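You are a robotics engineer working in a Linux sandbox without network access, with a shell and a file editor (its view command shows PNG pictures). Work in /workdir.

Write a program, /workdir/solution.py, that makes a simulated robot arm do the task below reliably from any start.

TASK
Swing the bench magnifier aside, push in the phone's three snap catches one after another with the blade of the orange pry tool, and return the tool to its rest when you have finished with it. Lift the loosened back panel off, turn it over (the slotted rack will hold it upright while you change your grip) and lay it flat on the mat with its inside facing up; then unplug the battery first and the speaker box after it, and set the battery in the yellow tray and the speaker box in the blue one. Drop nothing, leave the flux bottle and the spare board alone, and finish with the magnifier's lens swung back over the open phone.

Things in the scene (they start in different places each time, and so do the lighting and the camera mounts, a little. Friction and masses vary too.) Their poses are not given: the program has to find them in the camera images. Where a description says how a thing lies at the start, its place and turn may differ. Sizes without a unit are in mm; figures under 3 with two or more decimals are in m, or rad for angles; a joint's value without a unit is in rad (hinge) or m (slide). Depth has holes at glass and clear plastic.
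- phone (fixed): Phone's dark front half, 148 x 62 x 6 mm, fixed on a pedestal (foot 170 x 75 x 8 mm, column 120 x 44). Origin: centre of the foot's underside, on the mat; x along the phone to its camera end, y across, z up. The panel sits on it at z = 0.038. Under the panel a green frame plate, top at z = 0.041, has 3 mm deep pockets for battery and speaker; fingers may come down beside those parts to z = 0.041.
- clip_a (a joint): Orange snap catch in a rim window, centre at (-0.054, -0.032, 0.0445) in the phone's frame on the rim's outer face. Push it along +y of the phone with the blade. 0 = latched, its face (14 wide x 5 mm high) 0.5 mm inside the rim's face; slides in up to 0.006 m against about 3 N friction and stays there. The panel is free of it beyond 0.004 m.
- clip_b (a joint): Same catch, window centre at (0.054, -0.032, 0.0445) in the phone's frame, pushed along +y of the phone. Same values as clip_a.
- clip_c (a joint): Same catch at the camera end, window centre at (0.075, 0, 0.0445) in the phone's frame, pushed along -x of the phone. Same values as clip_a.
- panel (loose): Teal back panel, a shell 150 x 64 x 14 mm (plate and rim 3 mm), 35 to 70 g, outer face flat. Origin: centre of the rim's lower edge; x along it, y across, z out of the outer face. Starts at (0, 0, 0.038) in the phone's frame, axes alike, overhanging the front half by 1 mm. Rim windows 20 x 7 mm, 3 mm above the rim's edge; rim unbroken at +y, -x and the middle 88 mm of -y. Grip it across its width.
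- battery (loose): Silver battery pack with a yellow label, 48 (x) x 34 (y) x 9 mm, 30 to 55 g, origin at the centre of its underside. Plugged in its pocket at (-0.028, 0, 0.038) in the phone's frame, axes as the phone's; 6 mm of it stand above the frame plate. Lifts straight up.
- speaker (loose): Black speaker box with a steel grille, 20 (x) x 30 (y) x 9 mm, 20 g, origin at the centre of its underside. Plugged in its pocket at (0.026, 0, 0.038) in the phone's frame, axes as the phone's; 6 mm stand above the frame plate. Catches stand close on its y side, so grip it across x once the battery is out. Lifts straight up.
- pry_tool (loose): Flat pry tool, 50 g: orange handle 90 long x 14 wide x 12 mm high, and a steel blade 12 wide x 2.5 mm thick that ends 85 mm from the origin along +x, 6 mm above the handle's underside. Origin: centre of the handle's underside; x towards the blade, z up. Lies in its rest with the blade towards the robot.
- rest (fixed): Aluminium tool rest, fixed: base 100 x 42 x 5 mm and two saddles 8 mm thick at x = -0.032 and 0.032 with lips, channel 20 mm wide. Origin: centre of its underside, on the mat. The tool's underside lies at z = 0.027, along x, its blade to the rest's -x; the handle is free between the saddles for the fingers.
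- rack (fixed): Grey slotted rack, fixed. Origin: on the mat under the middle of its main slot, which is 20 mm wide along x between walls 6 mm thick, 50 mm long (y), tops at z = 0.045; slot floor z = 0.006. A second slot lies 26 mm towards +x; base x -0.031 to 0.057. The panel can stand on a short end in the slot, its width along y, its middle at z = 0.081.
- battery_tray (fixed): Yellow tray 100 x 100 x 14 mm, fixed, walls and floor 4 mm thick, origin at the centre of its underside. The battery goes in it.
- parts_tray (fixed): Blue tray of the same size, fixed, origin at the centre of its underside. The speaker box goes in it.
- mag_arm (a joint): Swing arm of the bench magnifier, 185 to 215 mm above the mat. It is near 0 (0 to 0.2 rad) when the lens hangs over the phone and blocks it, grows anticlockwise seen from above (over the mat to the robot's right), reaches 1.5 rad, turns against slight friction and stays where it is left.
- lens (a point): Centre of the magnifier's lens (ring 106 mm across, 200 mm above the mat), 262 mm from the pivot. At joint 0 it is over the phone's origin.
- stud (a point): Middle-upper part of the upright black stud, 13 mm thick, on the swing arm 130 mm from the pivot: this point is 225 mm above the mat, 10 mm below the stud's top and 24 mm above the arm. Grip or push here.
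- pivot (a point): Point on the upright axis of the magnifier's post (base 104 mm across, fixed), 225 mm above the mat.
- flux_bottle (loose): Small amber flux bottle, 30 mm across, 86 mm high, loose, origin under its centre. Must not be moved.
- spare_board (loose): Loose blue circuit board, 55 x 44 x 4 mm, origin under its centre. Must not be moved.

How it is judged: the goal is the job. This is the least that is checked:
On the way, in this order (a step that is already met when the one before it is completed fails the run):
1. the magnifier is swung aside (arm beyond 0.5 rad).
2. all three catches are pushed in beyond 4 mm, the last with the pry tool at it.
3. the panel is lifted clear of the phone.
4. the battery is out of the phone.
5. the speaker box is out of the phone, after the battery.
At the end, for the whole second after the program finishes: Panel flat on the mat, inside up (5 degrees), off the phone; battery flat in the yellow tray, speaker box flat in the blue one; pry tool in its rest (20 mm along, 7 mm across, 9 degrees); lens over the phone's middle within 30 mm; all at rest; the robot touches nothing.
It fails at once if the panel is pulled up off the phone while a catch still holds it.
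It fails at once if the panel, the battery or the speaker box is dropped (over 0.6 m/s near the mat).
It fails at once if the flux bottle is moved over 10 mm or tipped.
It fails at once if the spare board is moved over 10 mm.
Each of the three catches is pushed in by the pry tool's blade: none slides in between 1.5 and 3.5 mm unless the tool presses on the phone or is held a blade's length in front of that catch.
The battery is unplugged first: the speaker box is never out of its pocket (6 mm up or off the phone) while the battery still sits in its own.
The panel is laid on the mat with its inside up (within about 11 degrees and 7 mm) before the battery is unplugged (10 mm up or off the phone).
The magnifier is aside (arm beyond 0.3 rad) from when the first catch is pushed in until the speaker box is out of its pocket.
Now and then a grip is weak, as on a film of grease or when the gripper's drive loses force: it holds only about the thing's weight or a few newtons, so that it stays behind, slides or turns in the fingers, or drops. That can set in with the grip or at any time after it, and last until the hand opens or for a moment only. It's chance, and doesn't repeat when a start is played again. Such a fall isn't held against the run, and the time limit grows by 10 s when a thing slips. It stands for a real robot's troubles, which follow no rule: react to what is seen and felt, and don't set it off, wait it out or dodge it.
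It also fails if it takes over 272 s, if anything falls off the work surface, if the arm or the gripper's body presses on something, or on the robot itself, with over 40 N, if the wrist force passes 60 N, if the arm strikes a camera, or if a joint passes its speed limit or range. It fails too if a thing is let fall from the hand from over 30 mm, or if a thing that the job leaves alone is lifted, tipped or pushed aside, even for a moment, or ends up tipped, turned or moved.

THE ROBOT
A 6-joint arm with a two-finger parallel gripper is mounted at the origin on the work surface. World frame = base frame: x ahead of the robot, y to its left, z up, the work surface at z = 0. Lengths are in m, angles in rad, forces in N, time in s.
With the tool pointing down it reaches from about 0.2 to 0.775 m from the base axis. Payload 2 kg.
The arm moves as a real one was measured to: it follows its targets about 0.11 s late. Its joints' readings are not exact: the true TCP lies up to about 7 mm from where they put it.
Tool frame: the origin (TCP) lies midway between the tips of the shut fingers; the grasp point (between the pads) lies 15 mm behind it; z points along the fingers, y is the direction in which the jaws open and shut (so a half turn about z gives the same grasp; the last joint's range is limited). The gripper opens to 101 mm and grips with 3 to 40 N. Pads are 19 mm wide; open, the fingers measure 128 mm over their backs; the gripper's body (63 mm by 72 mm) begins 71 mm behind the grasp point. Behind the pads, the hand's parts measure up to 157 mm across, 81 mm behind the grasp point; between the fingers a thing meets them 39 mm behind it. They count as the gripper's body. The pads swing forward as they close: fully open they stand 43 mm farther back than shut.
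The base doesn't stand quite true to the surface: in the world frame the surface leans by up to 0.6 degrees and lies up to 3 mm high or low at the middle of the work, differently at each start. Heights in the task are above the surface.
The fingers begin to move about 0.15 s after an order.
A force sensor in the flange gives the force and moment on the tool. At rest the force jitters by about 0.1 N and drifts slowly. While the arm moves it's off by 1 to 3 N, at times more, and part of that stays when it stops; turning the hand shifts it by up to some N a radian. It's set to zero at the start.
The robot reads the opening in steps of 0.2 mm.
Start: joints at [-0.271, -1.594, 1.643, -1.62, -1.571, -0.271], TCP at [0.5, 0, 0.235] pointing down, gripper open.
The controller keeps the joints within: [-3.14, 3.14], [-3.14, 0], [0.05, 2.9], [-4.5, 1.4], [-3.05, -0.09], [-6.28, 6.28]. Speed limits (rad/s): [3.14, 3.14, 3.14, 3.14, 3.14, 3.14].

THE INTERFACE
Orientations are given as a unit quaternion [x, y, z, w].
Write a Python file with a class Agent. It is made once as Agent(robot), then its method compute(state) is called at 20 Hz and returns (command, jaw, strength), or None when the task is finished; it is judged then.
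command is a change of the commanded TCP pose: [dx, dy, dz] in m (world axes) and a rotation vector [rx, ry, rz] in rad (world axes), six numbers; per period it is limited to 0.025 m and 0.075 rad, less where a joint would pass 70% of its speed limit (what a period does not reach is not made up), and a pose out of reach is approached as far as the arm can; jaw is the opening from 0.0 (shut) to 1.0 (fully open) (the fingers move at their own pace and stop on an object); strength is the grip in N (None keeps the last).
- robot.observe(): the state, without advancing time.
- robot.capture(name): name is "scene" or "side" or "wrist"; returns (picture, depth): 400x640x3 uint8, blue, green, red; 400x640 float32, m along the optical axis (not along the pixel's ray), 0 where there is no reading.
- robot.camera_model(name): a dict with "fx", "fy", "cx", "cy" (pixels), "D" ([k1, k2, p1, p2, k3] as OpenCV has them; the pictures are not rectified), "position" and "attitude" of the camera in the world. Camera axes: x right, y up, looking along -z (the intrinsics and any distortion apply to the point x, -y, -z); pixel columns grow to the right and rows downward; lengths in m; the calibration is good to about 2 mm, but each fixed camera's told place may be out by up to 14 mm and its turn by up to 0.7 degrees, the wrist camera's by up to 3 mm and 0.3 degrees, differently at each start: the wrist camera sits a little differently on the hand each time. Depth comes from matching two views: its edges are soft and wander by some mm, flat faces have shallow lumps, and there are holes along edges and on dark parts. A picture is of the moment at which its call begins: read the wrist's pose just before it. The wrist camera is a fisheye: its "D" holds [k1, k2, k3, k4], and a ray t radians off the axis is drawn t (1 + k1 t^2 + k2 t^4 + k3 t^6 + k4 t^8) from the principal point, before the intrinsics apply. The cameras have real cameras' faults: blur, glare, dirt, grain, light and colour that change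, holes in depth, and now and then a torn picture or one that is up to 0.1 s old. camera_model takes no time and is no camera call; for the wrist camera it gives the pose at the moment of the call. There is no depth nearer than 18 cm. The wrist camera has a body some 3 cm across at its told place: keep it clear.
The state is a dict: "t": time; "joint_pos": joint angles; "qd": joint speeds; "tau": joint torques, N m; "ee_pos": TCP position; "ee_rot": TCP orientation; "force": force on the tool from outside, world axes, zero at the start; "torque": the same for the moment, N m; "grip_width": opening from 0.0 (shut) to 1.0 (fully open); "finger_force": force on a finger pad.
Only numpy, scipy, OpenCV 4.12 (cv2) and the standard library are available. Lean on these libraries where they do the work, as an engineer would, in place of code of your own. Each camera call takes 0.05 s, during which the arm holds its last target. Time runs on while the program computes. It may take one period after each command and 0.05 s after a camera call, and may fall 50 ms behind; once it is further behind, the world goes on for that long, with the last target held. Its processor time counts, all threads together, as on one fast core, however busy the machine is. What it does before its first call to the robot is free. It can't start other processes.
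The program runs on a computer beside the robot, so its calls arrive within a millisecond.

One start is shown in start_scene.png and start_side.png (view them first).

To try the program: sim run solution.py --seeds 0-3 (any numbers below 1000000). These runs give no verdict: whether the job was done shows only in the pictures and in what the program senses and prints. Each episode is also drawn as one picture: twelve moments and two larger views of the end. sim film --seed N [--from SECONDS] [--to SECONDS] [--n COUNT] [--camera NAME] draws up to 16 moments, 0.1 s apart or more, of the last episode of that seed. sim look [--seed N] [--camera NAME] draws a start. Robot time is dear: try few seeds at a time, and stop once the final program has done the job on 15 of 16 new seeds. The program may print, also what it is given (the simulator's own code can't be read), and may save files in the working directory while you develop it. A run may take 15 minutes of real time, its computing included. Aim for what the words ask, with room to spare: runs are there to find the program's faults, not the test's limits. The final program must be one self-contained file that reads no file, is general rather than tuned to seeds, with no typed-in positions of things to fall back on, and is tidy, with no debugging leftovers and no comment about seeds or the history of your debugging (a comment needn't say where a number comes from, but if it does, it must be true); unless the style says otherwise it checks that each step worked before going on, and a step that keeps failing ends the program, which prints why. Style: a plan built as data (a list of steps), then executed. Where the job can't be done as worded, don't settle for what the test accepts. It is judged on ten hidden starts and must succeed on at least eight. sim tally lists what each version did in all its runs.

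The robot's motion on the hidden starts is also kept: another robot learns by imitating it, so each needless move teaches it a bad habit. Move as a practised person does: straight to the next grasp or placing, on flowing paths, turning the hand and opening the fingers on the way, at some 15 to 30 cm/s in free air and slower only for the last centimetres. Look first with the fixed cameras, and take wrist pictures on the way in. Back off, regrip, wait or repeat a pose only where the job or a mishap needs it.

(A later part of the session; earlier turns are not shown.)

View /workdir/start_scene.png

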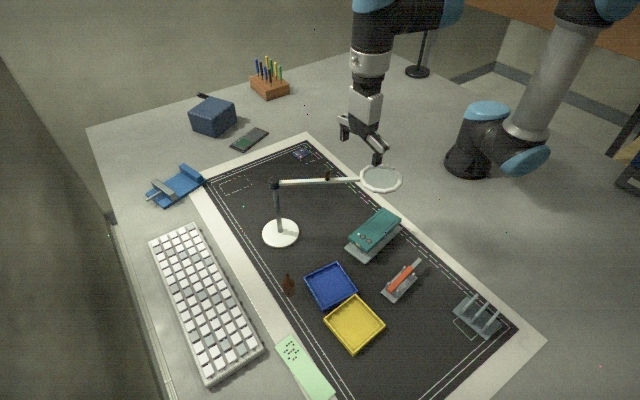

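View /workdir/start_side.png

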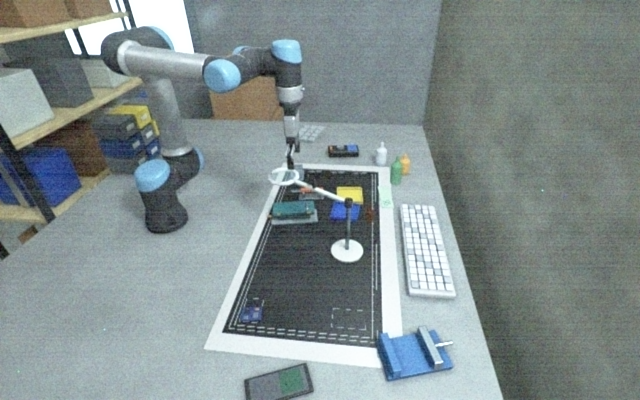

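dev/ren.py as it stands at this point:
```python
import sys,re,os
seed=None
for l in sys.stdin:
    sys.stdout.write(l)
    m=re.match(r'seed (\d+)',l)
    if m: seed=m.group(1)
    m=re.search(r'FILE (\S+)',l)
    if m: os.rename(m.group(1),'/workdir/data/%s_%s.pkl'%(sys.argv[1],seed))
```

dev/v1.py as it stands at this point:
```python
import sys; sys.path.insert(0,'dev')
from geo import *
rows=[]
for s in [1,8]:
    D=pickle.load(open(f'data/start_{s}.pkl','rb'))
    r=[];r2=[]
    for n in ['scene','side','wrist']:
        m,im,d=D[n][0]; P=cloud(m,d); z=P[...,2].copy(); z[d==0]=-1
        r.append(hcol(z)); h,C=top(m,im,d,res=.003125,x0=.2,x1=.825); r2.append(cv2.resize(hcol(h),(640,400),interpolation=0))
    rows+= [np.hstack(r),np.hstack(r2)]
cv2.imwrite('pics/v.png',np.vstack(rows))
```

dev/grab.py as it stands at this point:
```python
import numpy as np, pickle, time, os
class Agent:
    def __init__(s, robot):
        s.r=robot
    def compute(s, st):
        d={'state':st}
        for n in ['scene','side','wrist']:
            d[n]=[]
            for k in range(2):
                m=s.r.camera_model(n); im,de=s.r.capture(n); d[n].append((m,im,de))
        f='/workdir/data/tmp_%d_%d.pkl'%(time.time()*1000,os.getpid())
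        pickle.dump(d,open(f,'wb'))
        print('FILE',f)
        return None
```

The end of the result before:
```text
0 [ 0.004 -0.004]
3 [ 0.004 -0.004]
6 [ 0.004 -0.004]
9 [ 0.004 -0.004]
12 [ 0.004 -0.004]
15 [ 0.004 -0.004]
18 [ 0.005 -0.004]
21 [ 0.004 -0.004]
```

```bash
cd /workdir; cat > dev/vision.py <<'E'
import collections
import itertools

import cv2
import numpy as np
from scipy import ndimage
from scipy.optimize import least_squares
from scipy.spatial.transform import Rotation

cv2.setNumThreads(1)

# ----------------------------------------------------------------------------- geometry


def frame(x=0.0, y=0.0, z=0.0, yaw=0.0, pitch=0.0):
    """4x4 pose: a turn about y by pitch, then about z by yaw, then a shift."""
    c, s, cp, sp = np.cos(yaw), np.sin(yaw), np.cos(pitch), np.sin(pitch)
    return np.array([[c * cp, -s, c * sp, x], [s * cp, c, s * sp, y], [-sp, 0, cp, z], [0, 0, 0, 1.0]])


def rigid(rotation, position):
    pose = np.eye(4)
    pose[:3, :3], pose[:3, 3] = rotation, position
    return pose


def apply(pose, points):
    return np.asarray(points) @ pose[:3, :3].T + pose[:3, 3]


def heading(pose):
    return np.arctan2(pose[1, 0], pose[0, 0])


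def wrap(angle, near=0.0, period=2 * np.pi):
    """The equivalent of angle that is closest to near."""
    return near + (angle - near + period / 2) % period - period / 2


def unit(angle):
    return np.array([np.cos(angle), np.sin(angle)])


inv = np.linalg.inv


class Failure(Exception):
    """A step did not have the effect it should have."""


# ----------------------------------------------------------------------------- cameras


class Lens:
    """Intrinsics of one camera. Camera axes here are OpenCV's: x right, y down, z ahead."""

    def __init__(self, model):
        self.K = np.array([[model["fx"], 0, model["cx"]], [0, model["fy"], model["cy"]], [0, 0, 1.0]])
        self.D = np.array(model["D"], float)
        self.fisheye = len(self.D) == 4
        pixels = np.dstack(np.meshgrid(np.arange(640.0), np.arange(400.0))).reshape(-1, 1, 2)
        flat = (cv2.fisheye if self.fisheye else cv2).undistortPoints(pixels, self.K, self.D).reshape(400, 640, 2)
        self.rays = np.dstack([flat, np.ones((400, 640))]).astype(np.float32)
        self.usable = np.linalg.norm(flat, axis=2) < 3.0

    def project(self, points):
        flat = points[..., :2] / np.maximum(points[..., 2:], 1e-3)
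        if self.fisheye:
            return cv2.fisheye.distortPoints(flat.reshape(-1, 1, 2), self.K, self.D).reshape(flat.shape)
        r2 = (flat ** 2).sum(-1, keepdims=True)
        return flat * (1 + self.D[0] * r2 + self.D[1] * r2 ** 2) * np.diag(self.K)[:2] + self.K[:2, 2]

    def defringe(self, picture):
        """The fisheye draws red 0.4 % larger than green, and blue as much smaller."""
        if not self.fisheye:
            return picture
        return cv2.merge([cv2.warpAffine(plane, cv2.getRotationMatrix2D(tuple(self.K[:2, 2]), 0, scale), (640, 400))
                          for plane, scale in zip(cv2.split(picture), (1.004, 1.0, 0.996))])


def fit_level(points, pivot):
    """Frame whose xy plane is the plane that most points lie in, turned about the spot under pivot."""
    points = points[np.abs(points[:, 2]) < 0.03]
    if len(points) < 200:
        raise Failure("the depth picture shows too little of the bench")
    design = np.c_[points[:, :2] - pivot[:2], np.ones(len(points))]
    plane = np.array([0, 0, np.median(points[:, 2])])
    for band in (0.012, 0.006, 0.004, 0.003, 0.002, 0.002):
        near = np.abs(points[:, 2] - design @ plane) < band
        plane = np.linalg.lstsq(design[near], points[near, 2], rcond=None)[0]
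    turn = Rotation.from_rotvec([plane[1], -plane[0], 0]).as_matrix()
    return rigid(turn, [*pivot[:2], plane[2]] - turn @ [*pivot[:2], 0])


class View:
    """One picture with depth. Its own coordinates are levelled so that the bench it shows lies at z = 0."""

    def __init__(self, lens, picture, depth, camera):
        self.lens, self.depth = lens, depth
        self.picture = lens.defringe(picture)
        self.valid = (depth > 0) & lens.usable
        coarse = apply(camera, (lens.rays[::4, ::4] * depth[::4, ::4, None])[self.valid[::4, ::4]])
        reach = np.linalg.norm(coarse[:, :2] - camera[:2, 3], axis=1)
        self.level = fit_level(coarse[reach < (0.4 if lens.fisheye else 1.3)], camera[:3, 3])
        self.place(inv(self.level) @ camera)

    def place(self, camera):
        self.camera = camera
        self.cloud = cv2.transform(self.lens.rays * self.depth[..., None], camera[:3])

    def pixels(self, points):
        return self.lens.project(apply(inv(self.camera), points))

    def sample(self, image, points):
        """Values of image where the points (an array m x n x 3) are seen."""
        return cv2.remap(image, self.pixels(points).astype(np.float32), None, cv2.INTER_LINEAR)

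    def band(self, low, high, mask=True):
        """Measured points with heights between low and high."""
        return self.cloud[self.valid & mask & (self.cloud[..., 2] > low) & (self.cloud[..., 2] < high)]

    def tint(self, name):
        """How strongly each pixel has the named colour, about 0 for grey, whatever the brightness."""
        smooth = cv2.GaussianBlur(self.picture, (0, 0), 0.8).astype(np.float32)
        b, g, r = cv2.split(smooth)
        excess = {"teal": lambda: np.minimum(g, 1.15 * b) - r, "orange": lambda: r - g,
                  "yellow": lambda: np.minimum(r, g) - b, "blue": lambda: b - np.maximum(r, g)}[name]()
        return excess / (np.maximum(np.maximum(b, g), r) + 20)


class Grid:
    """Top view raster of a rectangle in some frame; rows run along x and columns along y."""

    def __init__(self, low, high, cell):
        self.low, self.cell = np.array(low, float), cell
        self.shape = tuple(np.round((np.array(high) - low) / cell).astype(int))
        self.xy = self.low + (np.dstack(np.indices(self.shape)) + 0.5) * cell

    def at(self, z):
        return np.dstack([self.xy, np.full(self.shape, z)])

    def index(self, points):
        ij = np.floor((points[..., :2] - self.low) / self.cell).astype(int)
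        inside = ((ij >= 0) & (ij < self.shape)).all(-1)
        ij = np.clip(ij, 0, np.array(self.shape) - 1)
        return (ij[..., 0], ij[..., 1]), inside

    def count(self, points):
        (i, j), inside = self.index(points)
        flat = np.bincount(i[inside] * self.shape[1] + j[inside], minlength=np.prod(self.shape))
        return flat.reshape(self.shape).astype(np.float32)

    def lookup(self, image, points):
        ij, inside = self.index(points)
        return image[ij] * inside

    def blobs(self, mask, close=3, trim=3):
        """Cell centres of each connected patch of mask, largest first."""
        mask = cv2.morphologyEx(mask.astype(np.uint8), cv2.MORPH_CLOSE, np.ones((close, close), np.uint8))
        mask = cv2.morphologyEx(mask, cv2.MORPH_OPEN, np.ones((trim, trim), np.uint8))
        _, labels, stats, _ = cv2.connectedComponentsWithStats(mask)
        return [self.xy[labels == k + 1] for k in np.argsort(-stats[1:, cv2.CC_STAT_AREA])[:8]]


def rectangle(xy):
    """Smallest rectangle round the points: centre, direction of the long side, length, width."""
    centre, (a, b), degrees = cv2.minAreaRect((xy * 1000).astype(np.float32))
    yaw = np.radians(degrees) + (np.pi / 2 if b > a else 0)
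    return np.array(centre) / 1000, yaw, max(a, b) / 1000, min(a, b) / 1000


def find_rectangle(grid, mask, size, what, slack=0.02, **shaping):
    """Pose of the largest patch of mask that has about the given length and width."""
    for blob in grid.blobs(mask, **shaping):
        centre, yaw, length, width = rectangle(blob)
        if abs(length - size[0]) < slack and abs(width - size[1]) < slack:
            return frame(*centre, 0, wrap(yaw, 0, np.pi))
    raise Failure(f"cannot see the {what}")


def box_distance(points, boxes):
    """Signed distance of each point from the nearest of the boxes (centre, size)."""
    gap = np.abs(points[:, None] - boxes[None, :, 0]) - boxes[None, :, 1] / 2
    return (np.linalg.norm(np.maximum(gap, 0), axis=2) + np.minimum(gap.max(2), 0)).min(1)


def within(pose, points, half_x, half_y):
    local = apply(inv(pose), points)
    return (np.abs(local[..., 0]) < half_x) & (np.abs(local[..., 1]) < half_y)


# ----------------------------------------------------------------------------- the first look

RACK_WALLS = np.array([[[x, 0, 0.0255], [0.006, 0.05, 0.039]] for x in (-0.026, 0, 0.026)])
REACH = Grid((0.2, -0.6), (0.86, 0.6), 0.003)


def find_mat(view):
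    """Mask of the dark mat on the REACH grid."""
    grey = cv2.cvtColor(view.sample(view.picture, REACH.at(0)), cv2.COLOR_BGR2GRAY)
    seen = view.sample(view.valid.astype(np.uint8), REACH.at(0)) > 0
    limit = cv2.threshold(grey[seen], 0, 255, cv2.THRESH_OTSU)[0]
    dark = cv2.morphologyEx((seen & (grey < limit)).astype(np.uint8), cv2.MORPH_OPEN, np.ones((3, 3), np.uint8))
    return dark
E
cat > dev/t1.py <<'E'
import sys,pickle,time; sys.path.insert(0,'dev')
from vision import *
L={}
def load(s,k=0):
    D=pickle.load(open(f'data/start_{s}.pkl','rb')); V={}
    for n in ['scene','side','wrist']:
        m,im,d=D[n][k]
        if n not in L: L[n]=Lens(m)
        V[n]=View(L[n],im,d,rigid(Rotation.from_quat(m['attitude']).as_matrix()@np.diag([1,-1,-1]),m['position']))
    return V
if __name__=='__main__':
  rows=[]
  for s in range(12):
    V=load(s); r=[]
    for n in ['scene','wrist']:
        v=V[n]
        lo=REACH.count(v.band(.03,.06))>0; hi=REACH.count(v.band(.18,.24))>0; b=REACH.count(v.band(.008,.018))>0
        r.append(np.dstack([b,lo,hi]).astype(np.uint8)[::-1,::-1]*255)
    o=V['scene']
    t=[o.sample(o.tint(c),REACH.at(z)) for c,z in (('blue',.008),('yellow',.008),('orange',.036))]
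    r.append(np.clip(np.dstack(t)*500,0,255).astype(np.uint8)[::-1,::-1])
    r.append(np.dstack([find_mat(o)*255]*3)[::-1,::-1])
    rows.append(np.hstack(r))
  cv2.imwrite('pics/v.png',np.vstack(rows[:8]))
E
python3 dev/t1.py
```

View /workdir/pics/v.png

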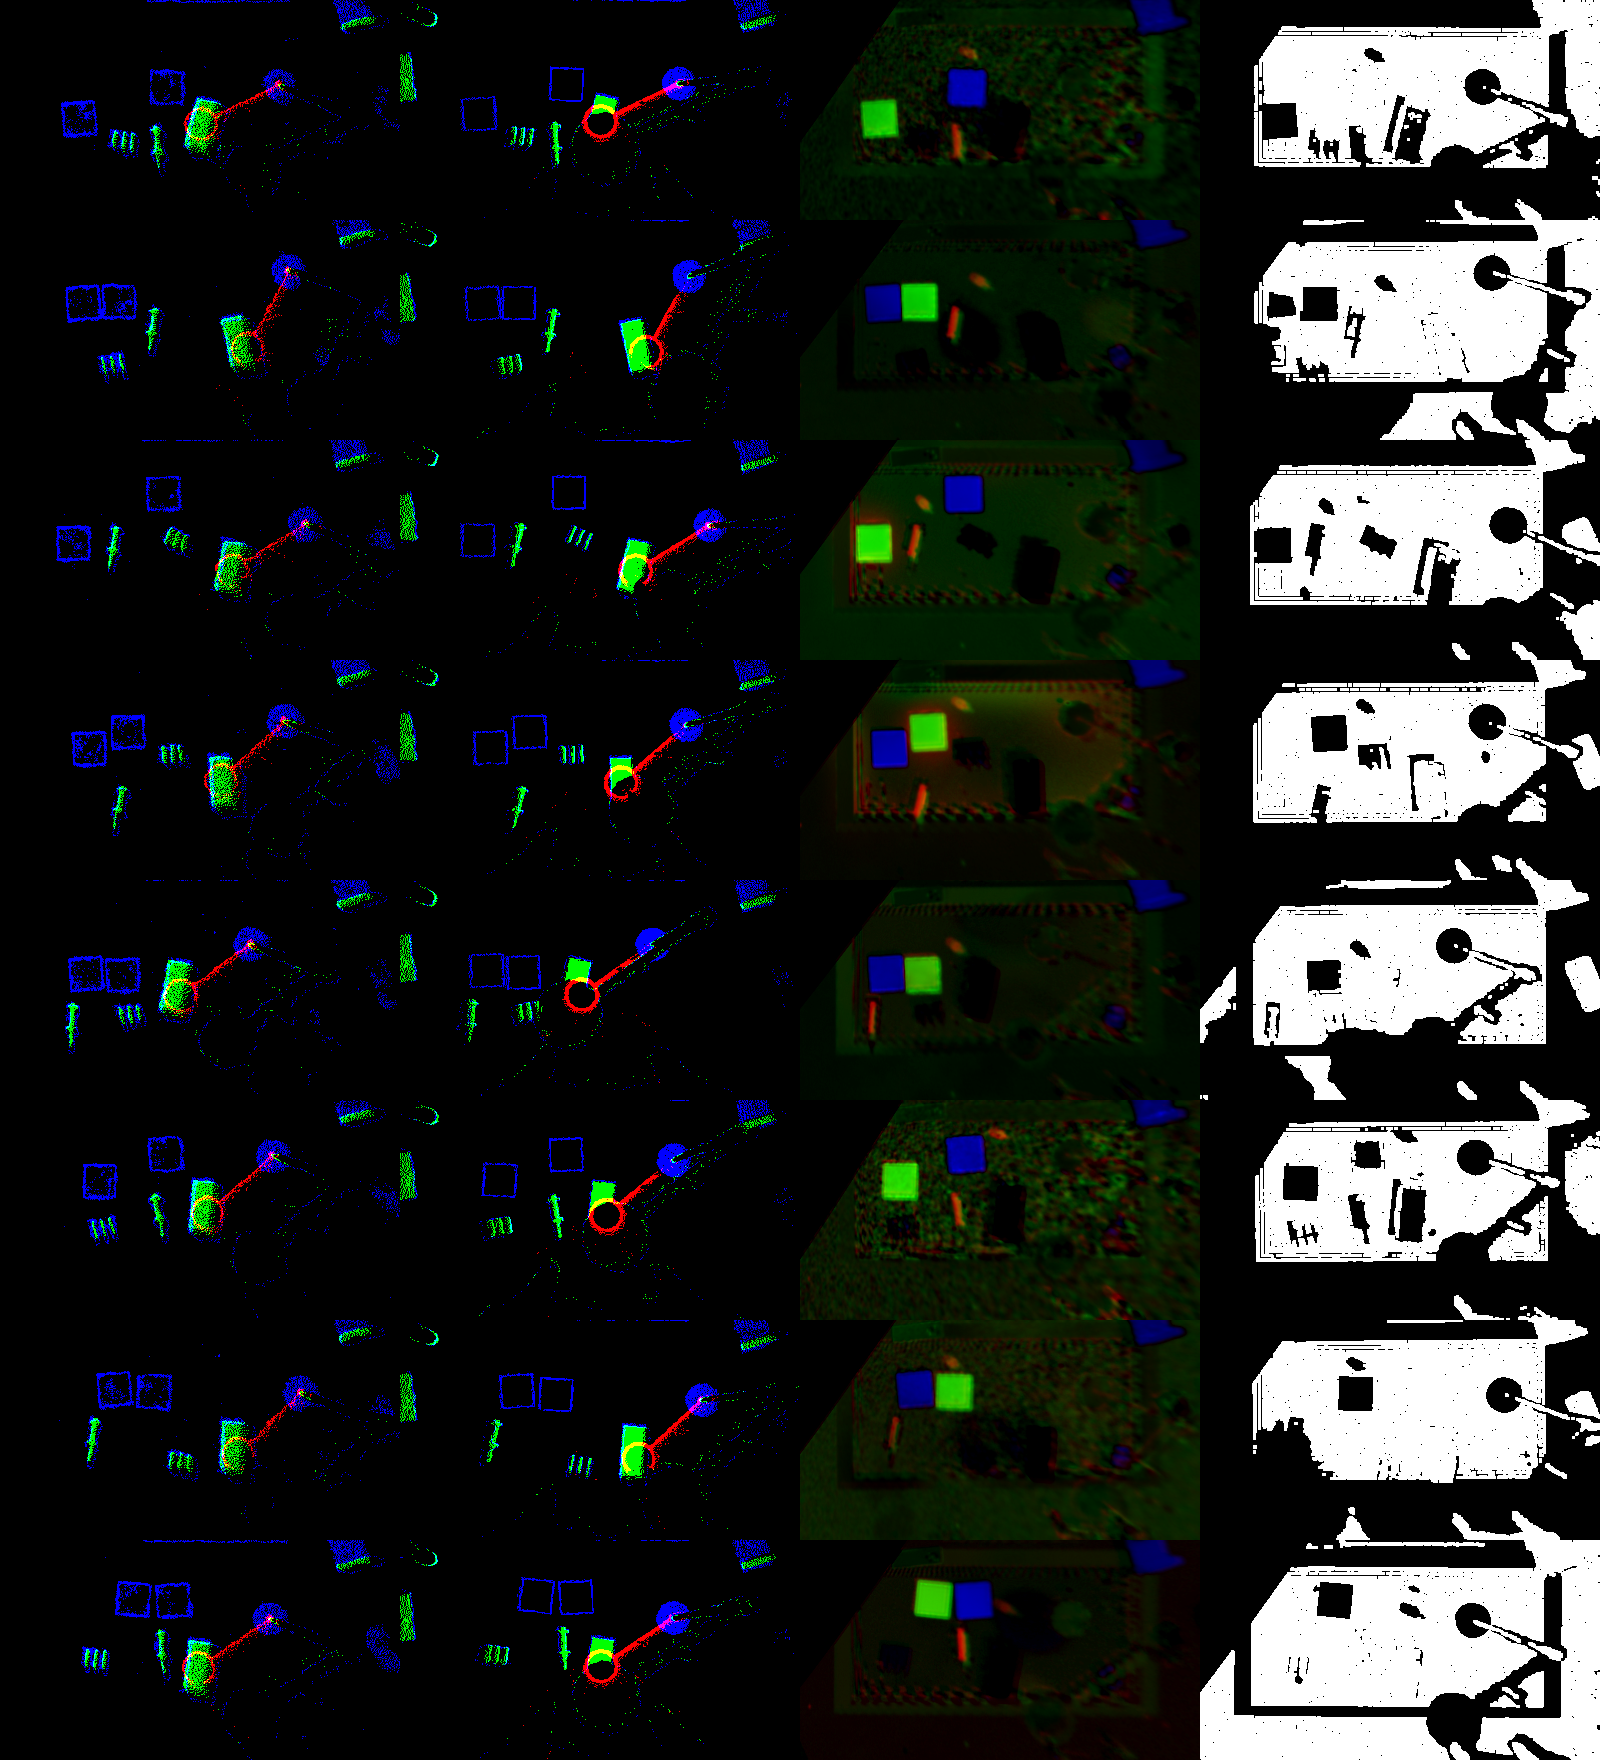

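```bash
cd /workdir; python3 - <<'E'
s=open('dev/vision.py').read()
s=s[:s.index('def find_mat')]
s=s.replace('''        self.place(inv(self.level) @ camera)
''','''        self.place(inv(self.level) @ camera)
        bench = self.valid[::4, ::4] & (np.abs(self.cloud[::4, ::4, 2]) < 0.003)
        grey = self.picture[::4, ::4][bench].mean(0) + 1
        self.balance = (grey.mean() / grey).astype(np.float32)
''').replace('''        smooth = cv2.GaussianBlur(self.picture, (0, 0), 0.8).astype(np.float32)
        b, g, r = cv2.split(smooth)
''','''        b, g, r = cv2.split(cv2.GaussianBlur(self.picture, (0, 0), blur) * self.balance)
''').replace('def tint(self, name)','def tint(self, name, blur=0.8)')
s+='''def blur(image, sigma):
    return cv2.GaussianBlur(image.astype(np.float32), (0, 0), sigma)


def align(view, reference):
    """Shift a fixed camera's view so that its raised things lie where the wrist camera sees them."""
    def relief(v):
        return cv2.merge([blur(REACH.count(v.band(*band)) > 0, 1) for band in ((0.008, 0.02), (0.025, 0.06), (0.18, 0.24))])
    margin = 14
    match = cv2.matchTemplate(relief(reference), relief(view)[margin:-margin, margin:-margin], cv2.TM_CCORR)
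    shift = (np.array(np.unravel_index(match.argmax(), match.shape)) - margin) * REACH.cell
    view.place(frame(*shift) @ view.camera)


def find_mat(views):
    """Mask on the REACH grid of the mat: the largest dark patch of bench, with what stands on it."""
    patches = []
    for view in views:
        grey = cv2.cvtColor(view.sample(cv2.GaussianBlur(view.picture, (3, 3), 0), REACH.at(0)), cv2.COLOR_BGR2GRAY)
        flat = cv2.medianBlur((view.valid & (np.abs(view.cloud[..., 2]) < 0.005)).astype(np.uint8), 3)
        flat = view.sample(flat, REACH.at(0)) > 0
        limit = cv2.threshold(grey[flat], 0, 255, cv2.THRESH_OTSU)[0]
        patches += REACH.blobs(flat & (grey < limit), close=1, trim=3)[:1]
    centre, yaw, length, width = min((rectangle(patch) for patch in patches), key=lambda r: abs(r[2] * r[3] - 0.36))
    return centre, yaw, length, width


def find_magnifier(views, mat):
    """Pivot (x, y) of the magnifier and the direction of its arm."""
    foot = sum(REACH.count(view.band(0.007, 0.02)) > 0 for view in views) > 0
    post = sum(REACH.count(view.band(0.07, 0.17)) for view in views)
    disc = cv2.getStructuringElement(cv2.MORPH_ELLIPSE, (35, 35)).astype(np.float32)
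    score = cv2.filter2D(foot.astype(np.float32), -1, disc / disc.sum()) * (blur(post, 3) > 0.3) * mat
    if score.max() < 0.5:
        raise Failure("cannot see the magnifier's foot")
    pivot = REACH.xy[np.unravel_index(score.argmax(), score.shape)]
    top = views[0].band(0.007, 0.02)[:, :2]
    top = top[np.linalg.norm(top - pivot, axis=1) < 0.062]
    patch = Grid(pivot - 0.07, pivot + 0.07, 0.002)
    outline = cv2.convexHull((patch.blobs(patch.count(top) > 0, close=5)[0] * 1000).astype(np.float32))
    moments = cv2.moments(outline)
    pivot = np.array([moments["m10"], moments["m01"]]) / moments["m00"] / 1000
    return pivot, arm_direction(views, pivot)


def arm_direction(views, pivot):
    offsets = np.vstack([view.band(0.185, 0.212) for view in views])[:, :2] - pivot
    offsets = offsets[np.abs(np.linalg.norm(offsets, axis=1) - 0.13) < 0.07]
    if len(offsets) < 30:
        raise Failure("cannot see the magnifier's arm")
    angles = np.arctan2(offsets[:, 1], offsets[:, 0])
    return np.median(wrap(angles, np.arctan2(*offsets.sum(0)[::-1])))


def find_bottle(views, mat):
    """The bottle is amber and leaves a hole in every camera's depth."""
    score = 0
    for view in views:
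        hole, amber = (view.depth == 0).astype(np.float32), view.tint("orange", 1.5)
        sign = sum(view.sample(hole + np.clip(2 * amber, 0, 0.5), REACH.at(z)) for z in (0.015, 0.035, 0.055)) / 3
        score = score + np.maximum(blur(sign, 2) - blur(sign, 9), 0)
    score *= mat
    if score.max() < 0.8:
        raise Failure("cannot see the flux bottle")
    return frame(*REACH.xy[np.unravel_index(score.argmax(), score.shape)]),score.max()


def find_tray(views, colour, mat):
    for view in views:
        tint = view.sample(view.tint(colour, 1.2), REACH.at(0.009)) * mat
        try:
            return find_rectangle(REACH, tint > 0.55 * blur(tint, 5).max(), (0.1, 0.1), f"{colour} tray", trim=5)
        except Failure as failure:
            last = failure
    raise last


def find_rack(points):
    """Pose of the rack's middle wall, from points on the upper parts of its walls."""
    seen = blur(np.minimum(REACH.count(points), 2), 0.7)
    stamp = Grid((-0.0495, -0.0495), (0.0495, 0.0495), REACH.cell)
    best = (0, None)
    for yaw in np.arange(0, np.pi, np.pi / 24):
        distance = box_distance(apply(frame(yaw=-yaw), stamp.at(0.03)).reshape(-1, 3), RACK_WALLS).reshape(stamp.shape)
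        score = cv2.filter2D(seen, -1, np.where(distance < 0.002, 1.0, -0.5))
        if score.max() > best[0]:
            best = (score.max(), frame(*REACH.xy[np.unravel_index(score.argmax(), score.shape)], 0, yaw))
    if best[0] < 20:
        raise Failure("cannot see the rack")
    return best[1],best[0]


def survey(wrist, scene, side):
    """Rough poses of the things on the mat, in the wrist view's coordinates."""
    align(scene, wrist)
    align(side, wrist)
    found = {}
    c, yaw, l, w = find_mat([scene, wrist])
    found['mat']=(c,yaw,l,w)
    mat = within(frame(*c, 0, yaw), REACH.at(0), l / 2 + 0.01, w / 2 + 0.01)
    found["pivot"], found["arm"] = find_magnifier([wrist, scene], mat)
    tops = sum(REACH.count(view.band(0.046, 0.059)) for view in (wrist, scene, side))
    found["phone"] = find_rectangle(REACH, (tops > 0) & mat, (0.15, 0.064), "phone", trim=5)
    orange = sum(REACH.count(view.band(0.028, 0.046, view.tint("orange") > 0.17)) for view in (wrist, scene))
    found["tool"] = find_rectangle(REACH, (orange > 0) & mat, (0.09, 0.016), "pry tool", trim=2)
    points = np.vstack([view.band(0.03, 0.052) for view in (wrist, scene)])
    others = within(found["phone"], points, 0.09, 0.047) | within(found["tool"], points, 0.1, 0.025)
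    found["rack"],found['rs'] = find_rack(points[~others & REACH.lookup(mat, points)])
    for colour in ("yellow", "blue"):
        found[colour] = find_tray([wrist, scene], colour, mat)
    found["bottle"],found['bs'] = find_bottle([wrist, scene, side], mat)
    return found
'''
open('dev/vision.py','w').write(s)
E
cat > dev/t2.py <<'E'
import sys; sys.path.insert(0,'dev')
from t1 import *
def box(im,v,T,l,w,z,c=(0,255,0)):
    P=apply(T,np.array([[l/2,w/2,z],[l/2,-w/2,z],[-l/2,-w/2,z],[-l/2,w/2,z]]))
    P=np.vstack([np.linspace(P[i],P[(i+1)%4],10) for i in range(4)])
    cv2.polylines(im,[(v.pixels(P)*16).astype(np.int32)],True,c,1,cv2.LINE_AA,4)
ims=[]
for s in range(24):
    V=load(s); t=time.process_time()
    try: f=survey(V['wrist'],V['scene'],V['side'])
    except Failure as e: print(s,e); continue
    t=time.process_time()-t
    g=lambda T: '(%.3f %.3f %4.0f)'%(T[0,3],T[1,3],np.degrees(heading(T)))
    pv=apply(inv(f['phone']),[*f['pivot'],0])
    print(s,'t%.2f'%t,'mat',np.round(np.r_[f['mat'][0],f['mat'][1:]],3),'ph',g(f['phone']),'piv %.3f %.0f a%.2f'%(np.hypot(*pv[:2]),np.degrees(np.arctan2(pv[1],pv[0])),wrap(f['arm']-np.arctan2(*(f['phone'][:2,3]-f['pivot'])[::-1]))),'tool',g(f['tool']),'rack',g(f['rack']),'%.0f'%f['rs'],'bot',g(f['bottle']),'%.2f'%f['bs'])
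    v=V['wrist']; im=v.picture.copy()
    box(im,v,f['phone'],.15,.064,.052); box(im,v,f['tool'],.09,.014,.039); box(im,v,f['rack'],.058,.05,.045); box(im,v,f['yellow'],.1,.1,.014); box(im,v,f['blue'],.1,.1,.014); box(im,v,f['bottle'],.03,.03,.03)
    box(im,v,frame(*f['pivot']),.104,.104,.012); box(im,v,frame(*f['pivot'],0,f['arm'])@frame(.13),.013,.013,.235,(0,0,255)); m=f['mat']; box(im,v,frame(*m[0],0,m[1]),m[2],m[3],0)
    ims.append(im[25:250,140:540])
while len(ims)<24: ims.append(ims[0]*0)
cv2.imwrite('pics/v.png',np.vstack([np.hstack(ims[i*4:i*4+4]) for i in range(6)]))
E
python3 dev/t2.py
```

View /workdir/pics/v.png

```text
0 t0.83 mat [ 0.581 -0.006  1.571  0.873  0.417] ph (0.495 -0.003  -14) piv 0.260 -51 a-0.02 tool (0.448 0.132    5) rack (0.451 0.230   90) 184 bot (0.709 0.092    0) 2.74
1 t0.66 mat [ 0.614 -0.008  1.571  0.864  0.489] ph (0.486 -0.107   13) piv 0.261 -51 a0.13 tool (0.549 0.146   -8) rack (0.426 0.266   97) 177 bot (0.669 0.061    0) 2.84
2 t0.56 mat [ 0.575 -0.002  1.571  0.876  0.417] ph (0.482 -0.098  -12) piv 0.262 -50 a0.05 tool (0.559 0.249  -10) rack (0.568 0.058   68) 188 bot (0.669 0.215    0) 2.44
3 t0.66 mat [ 5.80e-01 -1.00e-03  1.58e+00  8.78e-01  4.18e-01] ph (0.492 -0.066    0) piv 0.259 -48 a-0.02 tool (0.435 0.242  -12) rack (0.577 0.080   90) 217 bot (0.724 0.113    0) 2.65
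4 t0.65 mat [ 5.860e-01 -1.000e-03  1.592e+00  8.840e-01  4.160e-01] ph (0.548 0.073  -11) piv 0.255 -48 a0.19 tool (0.458 0.387   -9) rack (0.466 0.209   97) 160 bot (0.667 0.128    0) 2.71
5 t0.72 mat [ 0.583 -0.005  1.58   0.879  0.418] ph (0.537 -0.005   -5) piv 0.259 -51 a0.09 tool (0.532 0.134   10) rack (0.478 0.293  105) 163 bot (0.750 0.002    0) 2.73
6 t0.79 mat [ 0.581 -0.003  1.571  0.873  0.417] ph (0.468 -0.097   -3) piv 0.259 -51 a0.11 tool (0.520 0.322  -11) rack (0.423 0.058   82) 167 bot (0.724 0.137    0) 2.58
7 t0.69 mat [ 0.58  -0.006  1.567  0.884  0.417] ph (0.488 0.001   -6) piv 0.262 -52 a0.02 tool (0.557 0.110    3) rack (0.516 0.304   82) 196 bot (0.667 -0.022    0) 2.44
8 t0.62 mat [ 0.58  -0.     1.555  0.88   0.421] ph (0.469 -0.078    0) piv 0.261 -43 a0.17 tool (0.475 0.180    3) rack (0.481 0.077   75) 189 bot (0.720 0.119    0) 2.86
9 t0.60 mat [0.581 0.008 1.571 0.852 0.417] ph (0.543 -0.054    6) piv 0.259 -49 a0.04 tool (0.544 0.227   13) rack (0.457 0.353  105) 171 bot (0.742 0.061    0) 2.67
10 t0.57 mat [ 0.588 -0.009  1.683  0.901  0.477] ph (0.519 -0.067  -11) piv 0.263 -49 a0.03 tool (0.576 0.059   -6) rack (0.534 0.359   90) 222 bot (0.691 0.104    0) 2.70
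11 t0.58 mat [ 0.581 -0.003  1.571  0.885  0.423] ph (0.477 -0.082  -12) piv 0.262 -52 a0.17 tool (0.448 0.166    9) rack (0.472 0.038   82) 159 bot (0.679 0.104    0) 2.79
12 t0.58 mat [0.582 0.012 1.571 0.849 0.42 ] ph (0.496 -0.007   -8) piv 0.259 -52 a0.12 tool (0.608 0.305   -3) rack (0.558 0.155   75) 194 bot (0.742 0.002    0) 2.66
13 t0.74 mat [ 0.582 -0.006  1.571  0.873  0.414] ph (0.539 -0.006   -8) piv 0.258 -49 a0.05 tool (0.490 0.134   12) rack (0.423 0.224  105) 156 bot (0.720 0.134    0) 2.65
14 t0.60 mat [5.760e-01 1.000e-03 1.546e+00 8.740e-01 4.220e-01] ph (0.470 -0.087    9) piv 0.264 -50 a0.07 tool (0.472 0.285   -9) rack (0.429 0.032   82) 177 bot (0.691 0.131    0) 2.63
15 t0.68 mat [0.58  0.003 1.571 0.879 0.42 ] ph (0.484 -0.060  -14) piv 0.263 -49 a0.04 tool (0.466 0.194   -9) rack (0.619 0.269   90) 222 bot (0.732 0.197    0) 2.60
16 t0.77 mat [5.780e-01 1.000e-03 1.564e+00 8.810e-01 4.230e-01] ph (0.468 -0.107   -6) piv 0.262 -49 a0.16 tool (0.542 0.390    5) rack (0.598 0.052   75) 205 bot (0.724 0.116    0) 2.48
17 t0.75 mat [ 0.578 -0.005  1.577  0.882  0.419] ph (0.474 -0.129   -7) piv 0.264 -48 a0.01 tool (0.463 0.173   -5) rack (0.487 0.284   90) 181 bot (0.697 0.107    0) 2.73
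18 t0.64 mat [ 0.579 -0.006  1.562  0.879  0.423] ph (0.555 0.021  -12) piv 0.255 -48 a0.06 tool (0.604 0.247    3) rack (0.478 0.332  105) 155 bot (0.720 -0.043    0) 2.77
19 t0.70 mat [0.576 0.003 1.603 0.884 0.431] ph (0.475 -0.106  -12) piv 0.264 -51 a-0.02 tool (0.473 0.171   -3) rack (0.492 0.052   82) 184 bot (0.697 0.071    0) 2.55
20 t0.64 mat [0.583 0.    1.567 0.884 0.423] ph (0.474 -0.095    0) piv 0.263 -50 a0.08 tool (0.459 0.239   11) rack (0.466 0.353   90) 163 bot (0.744 0.116    0) 2.86
21 t0.64 mat [ 0.58  -0.006  1.562  0.883  0.42 ] ph (0.517 -0.087  -13) piv 0.261 -50 a0.07 tool (0.458 0.373    0) rack (0.534 0.038   68) 190 bot (0.598 0.110    0) 2.41
22 t0.66 mat [ 0.578 -0.01   1.571  0.858  0.417] ph (0.476 -0.057    4) piv 0.261 -49 a0.06 tool (0.540 0.237    8) rack (0.429 0.119   90) 197 bot (0.700 0.125    0) 2.65
23 t0.69 mat [ 0.578 -0.003  1.571  0.879  0.417] ph (0.483 -0.111  -12) piv 0.260 -50 a-0.01 tool (0.545 0.037    0) rack (0.423 0.245  105) 162 bot (0.726 0.224    0) 2.71
```

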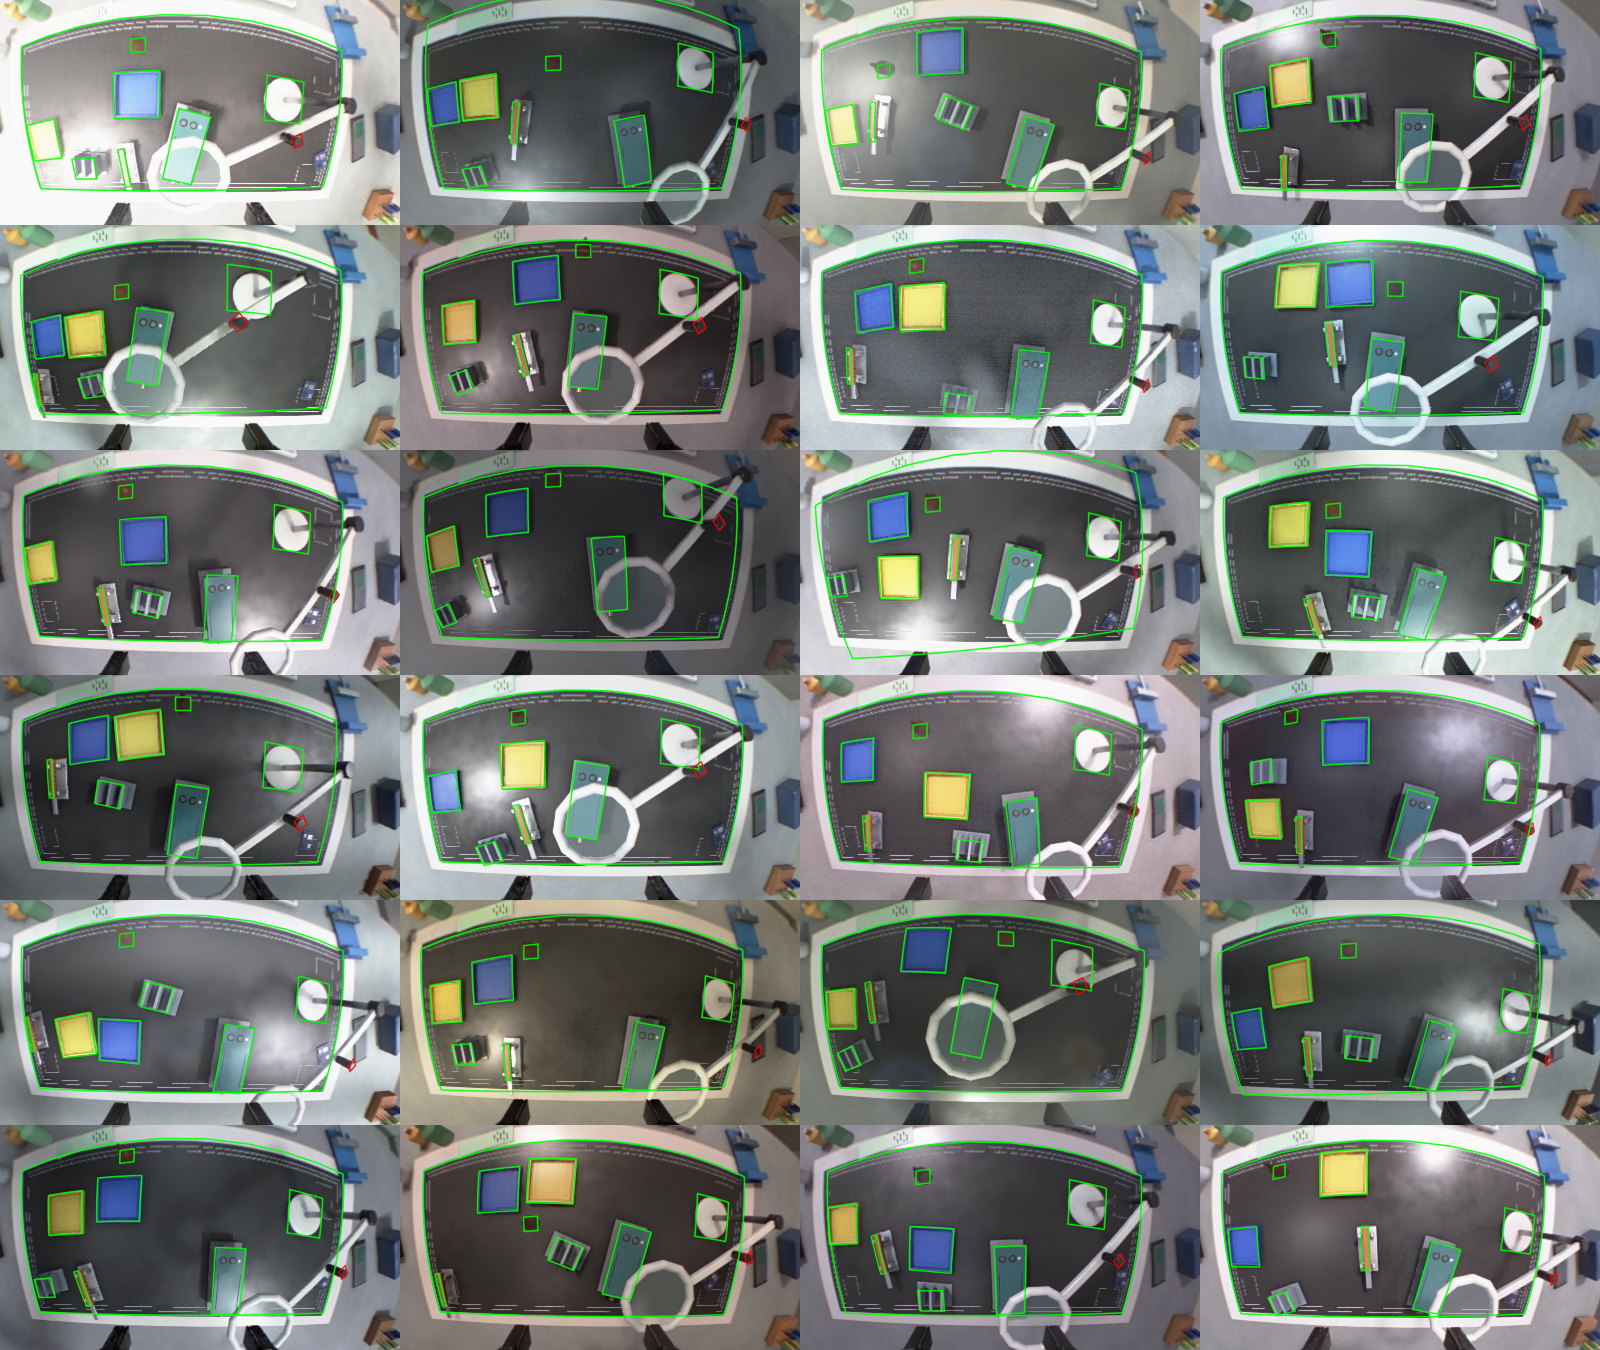

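```bash
cd /workdir; python3 - <<'E'
s=open('dev/vision.py').read()
a=s.index('def find_mat'); b=s.index('def find_magnifier')
s=s[:a]+'''def find_mat(views):
    """Pose and half sizes of the mat, the largest dark patch of bench; the cameras vote on each edge."""
    patches = []
    for view in views:
        grey = cv2.cvtColor(view.sample(cv2.GaussianBlur(view.picture, (3, 3), 0), REACH.at(0)), cv2.COLOR_BGR2GRAY)
        flat = cv2.medianBlur((view.valid & (np.abs(view.cloud[..., 2]) < 0.006)).astype(np.uint8), 3)
        flat = view.sample(flat, REACH.at(0)) > 0
        limit = cv2.threshold(grey[flat], 0, 255, cv2.THRESH_OTSU)[0]
        patches += REACH.blobs(flat & (grey < limit), close=1, trim=3)[:1]
    if not patches:
        raise Failure("cannot see the mat")
    turn = frame(yaw=np.median([wrap(rectangle(patch)[1], 0, np.pi / 2) for patch in patches]))
    low, high = np.median([np.percentile(patch @ turn[:2, :2], (0.5, 99.5), axis=0) for patch in patches], axis=0)
    return turn @ frame(*(low + high) / 2), (high - low) / 2


'''+s[b:]
s=s.replace('''    c, yaw, l, w = find_mat([scene, wrist])
    found['mat']=(c,yaw,l,w)
    mat = within(frame(*c, 0, yaw), REACH.at(0), l / 2 + 0.01, w / 2 + 0.01)
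''','''    found["mat"], found["mat size"] = find_mat([wrist, scene, side])
    mat = within(found["mat"], REACH.at(0), *found["mat size"] + 0.025)
''').replace(",found['rs']","").replace(",found['bs']","").replace('best[1],best[0]','best[1]').replace('score.shape)]),score.max()','score.shape)])')
open('dev/vision.py','w').write(s)
E
cat > dev/t3.py <<'E'
import sys; sys.path.insert(0,'dev')
from t1 import *
for s in range(24):
    V=load(s); T,h=find_mat([V['wrist'],V['scene'],V['side']]); print(s,(T[:2,3]-h).round(3),(T[:2,3]+h).round(3),heading(T).round(3))
E
python3 dev/t3.py
cat > dev/exp1.py <<'E'
import pickle,time,os
DT=.05
FLIP=np.diag([1.,-1,-1,1])
class Agent:
    def __init__(s,robot):
        s.r=robot; s.lens={n:Lens(robot.camera_model(n)) for n in ('wrist','scene','side')}
        s.st=robot.observe(); s.sent=rigid(Rotation.from_quat(s.st['ee_rot']).as_matrix(),s.st['ee_pos'])@FLIP
        s.goal=np.r_[s.st['ee_pos'],0,0]; s.hist=collections.deque([s.goal]*7,7); s.jaw=1.; s.f=10; s.g=s.run(); s.log=[]; s.views=[]; s.tag=''
        s.bench=np.eye(4)
    def compute(s,st):
        s.st=st
        try: next(s.g)
        except StopIteration:
            f='/workdir/data/tmp_%d_%d.pkl'%(time.time()*1000,os.getpid()); pickle.dump((s.log,s.views),open(f,'wb')); print('FILE',f); return None
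        s.hist.append(s.goal); T=s.bench@frame(*np.mean(s.hist,0))
        c=np.r_[T[:3,3]-s.sent[:3,3],Rotation.from_matrix(T[:3,:3]@s.sent[:3,:3].T).as_rotvec()]; s.sent=T
        s.log.append((s.tag,st,T,s.jaw))
        return c,s.jaw,s.f
    def move(s,*g,v=.25,w=1.1):
        a=s.goal; g=np.array(g,float); n=max(1,int(np.ceil(max(np.linalg.norm((g-a)[:3])/v,np.linalg.norm((g-a)[3:])/w)/DT)))
        for k in range(n): s.goal=a+(g-a)*(k+1)/n; yield
    def wait(s,t):
        for _ in range(int(t/DT)): yield
    def look(s,n='wrist'):
        m=s.r.camera_model(n); im,d=s.r.capture(n); s.views.append((s.tag,n,s.st,m,im,d))
        return View(s.lens[n],im,d,inv(s.bench)@rigid(Rotation.from_quat(m['attitude']).as_matrix(),m['position'])@FLIP)
    def shot(s,tag):
        s.tag=tag; yield from s.wait(.7); s.look()
    def run(s):
        w,sc,si=[s.look(n) for n in ('wrist','scene','side')]
        f=survey(w,sc,si); s.bench=w.level; s.goal=np.r_[apply(inv(s.bench),s.st['ee_pos']),0,0]; s.hist.extend([s.goal]*7)
        s.views.append(('survey',f,s.bench))
        pv,a=f['pivot'],f['arm']; a0=np.arctan2(*(f['phone'][:2,3]-pv)[::-1])
        st=lambda a,z:(*(pv+.13*unit(a)),z,wrap(a+np.pi),0)
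        s.jaw=.45
        yield from s.move(*st(a,.26)); yield from s.shot('stud')
        yield from s.move(*st(a,.212),v=.1); yield from s.wait(.5); s.jaw=0; s.f=6; s.tag='studgrip'; yield from s.wait(1.)
        s.tag='swing'
        for b in np.linspace(a,a0+1.3,12)[1:]: yield from s.move(*st(b,.212),v=.13)
        yield from s.shot('swung'); s.jaw=.45; yield from s.wait(.6)
        yield from s.move(*st(b,.27))
        ph=f['phone']; py=heading(ph); T=f['tool']; ty=wrap(heading(T),np.pi,np.pi)
        yield from s.move(*ph[:2,3],.27,np.pi/2,0); yield from s.shot('ph_high')
        yield from s.move(*T[:2,3],.2,ty,0)
        yield from s.move(*T[:2,3],.075,ty,0); yield from s.shot('tool_hover')
        yield from s.move(*T[:2,3],.03,ty,0,v=.06); yield from s.shot('tool_low')
        s.jaw=0; s.f=30; s.tag='toolgrip'; yield from s.wait(1.2); yield from s.shot('tool_grip')
        yield from s.move(*T[:2,3],.12,ty,0); yield from s.shot('tool_up')
        for n,(x,y,d) in dict(a=(-.054,-.132,np.pi/2),b=(.054,-.132,np.pi/2),c=(.175,0,np.pi)).items():
            p=apply(ph,[x,y,0])[:2]
            yield from s.move(*p,.12,py+d,0); yield from s.move(*p,.0415,py+d,0); yield from s.shot('clip_'+n); yield from s.move(*p,.12,py+d,0)
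        yield from s.move(*T[:2,3],.12,ty,0); yield from s.move(*T[:2,3],.05,ty,0); yield from s.move(*T[:2,3],.031,ty,0,v=.04); yield from s.shot('tool_back'); s.jaw=.4; yield from s.wait(.7)
        yield from s.move(*T[:2,3],.15,ty,0); s.jaw=.9
        for n,y,p in (('ph180',np.pi,0),('ph180lo',np.pi,.75),('ph180hi',np.pi,-.75),('ph0hi',0,-.75),('ph0',0,0)):
            yield from s.move(*apply(ph,[0,0,0])[:2],.1,py+y,p); yield from s.shot(n)
        R=f['rack']; ry=wrap(heading(R),np.pi/2,np.pi)
        for n,y,p in (('rk',0,0),('rkhi',0,-.75),('rklo',0,.75)):
            yield from s.move(*R[:2,3],.14,ry+y,p); yield from s.shot(n)
        p=apply(ph,[.15,0,0])[:2]
        yield from s.move(*p,.12,np.pi,0)
        for wd in (0,20,34,50,64,80,95):
            s.jaw=wd/101; back=55*(.998-np.cos(np.arcsin(.0576+wd/110)))/1000; s.tag='go'
            yield from s.move(*p,.012-back+.005*(wd>0),np.pi,0,v=.1); yield from s.wait(1.); f0=s.st['force']; s.tag='touch%d'%wd; s.look()
            while (s.st['force']-f0)[2]<3 and s.goal[2]>-back-.015:
                s.goal=s.goal-[0,0,.0002,0,0]; yield
            s.goal=np.mean(s.hist,0); s.hist.extend([s.goal]*7)
            yield from s.wait(.4); print(wd,s.st['grip_width']*101,s.goal[2]+back,s.st['force']-f0); s.tag='up'
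            yield from s.move(*p,s.goal[2]+.015,np.pi,0,v=.1); yield from s.wait(.3)
E
cat dev/vision.py dev/exp1.py > dev/run_exp1.py; time sim run dev/run_exp1.py --seeds 1 | python3 dev/ren.py exp1
```

```text
0 [ 0.363 -0.442] [0.787 0.428] 0.004
1 [ 0.376 -0.436] [0.855 0.422] 0.0
2 [ 0.373 -0.428] [0.796 0.436] 0.0
3 [ 0.378 -0.429] [0.789 0.432] 0.009
4 [ 0.375 -0.433] [0.783 0.433] 0.009
5 [ 0.379 -0.436] [0.792 0.43 ] 0.0
6 [ 0.381 -0.432] [0.796 0.433] 0.011
7 [ 0.364 -0.428] [0.778 0.434] 0.0
8 [ 0.377 -0.437] [0.788 0.433] -0.005
9 [ 0.364 -0.385] [0.78 0.43] 0.0
10 [ 0.376 -0.424] [0.855 0.434] 0.0
11 [ 0.373 -0.44 ] [0.786 0.434] 0.0
12 [ 0.375 -0.417] [0.788 0.436] 0.007
13 [ 0.37  -0.424] [0.78 0.43] 0.0
14 [ 0.372 -0.42 ] [0.787 0.435] 0.007
15 [ 0.37  -0.431] [0.784 0.439] 0.004
16 [ 0.373 -0.434] [0.788 0.434] 0.004
17 [ 0.385 -0.442] [0.8   0.428] 0.031
18 [ 0.372 -0.422] [0.786 0.435] -0.009
19 [ 0.375 -0.432] [0.792 0.44 ] 0.021
20 [ 0.376 -0.436] [0.79  0.434] 0.0
21 [ 0.37  -0.437] [0.785 0.431] -0.005
22 [ 0.361 -0.436] [0.778 0.434] 0.0
23 [ 0.364 -0.434] [0.778 0.43 ] 0.0
seed 1: stopped at 26.44 s: the force at the wrist passed 60 N (26.44 s, 1.07 s of it while the program computed)
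  peaks (forces smoothed over 0.04 s; joint_speed as a share of its limit): {'wrist_N': 60.66, 'joint_speed': 0.28}
seed 1 drawn, picture: /workdir/pics/film_27_1.png
1 run

real	0m59.276s
user	0m0.104s
sys	0m0.072s
```

View /workdir/pics/film_27_1.png

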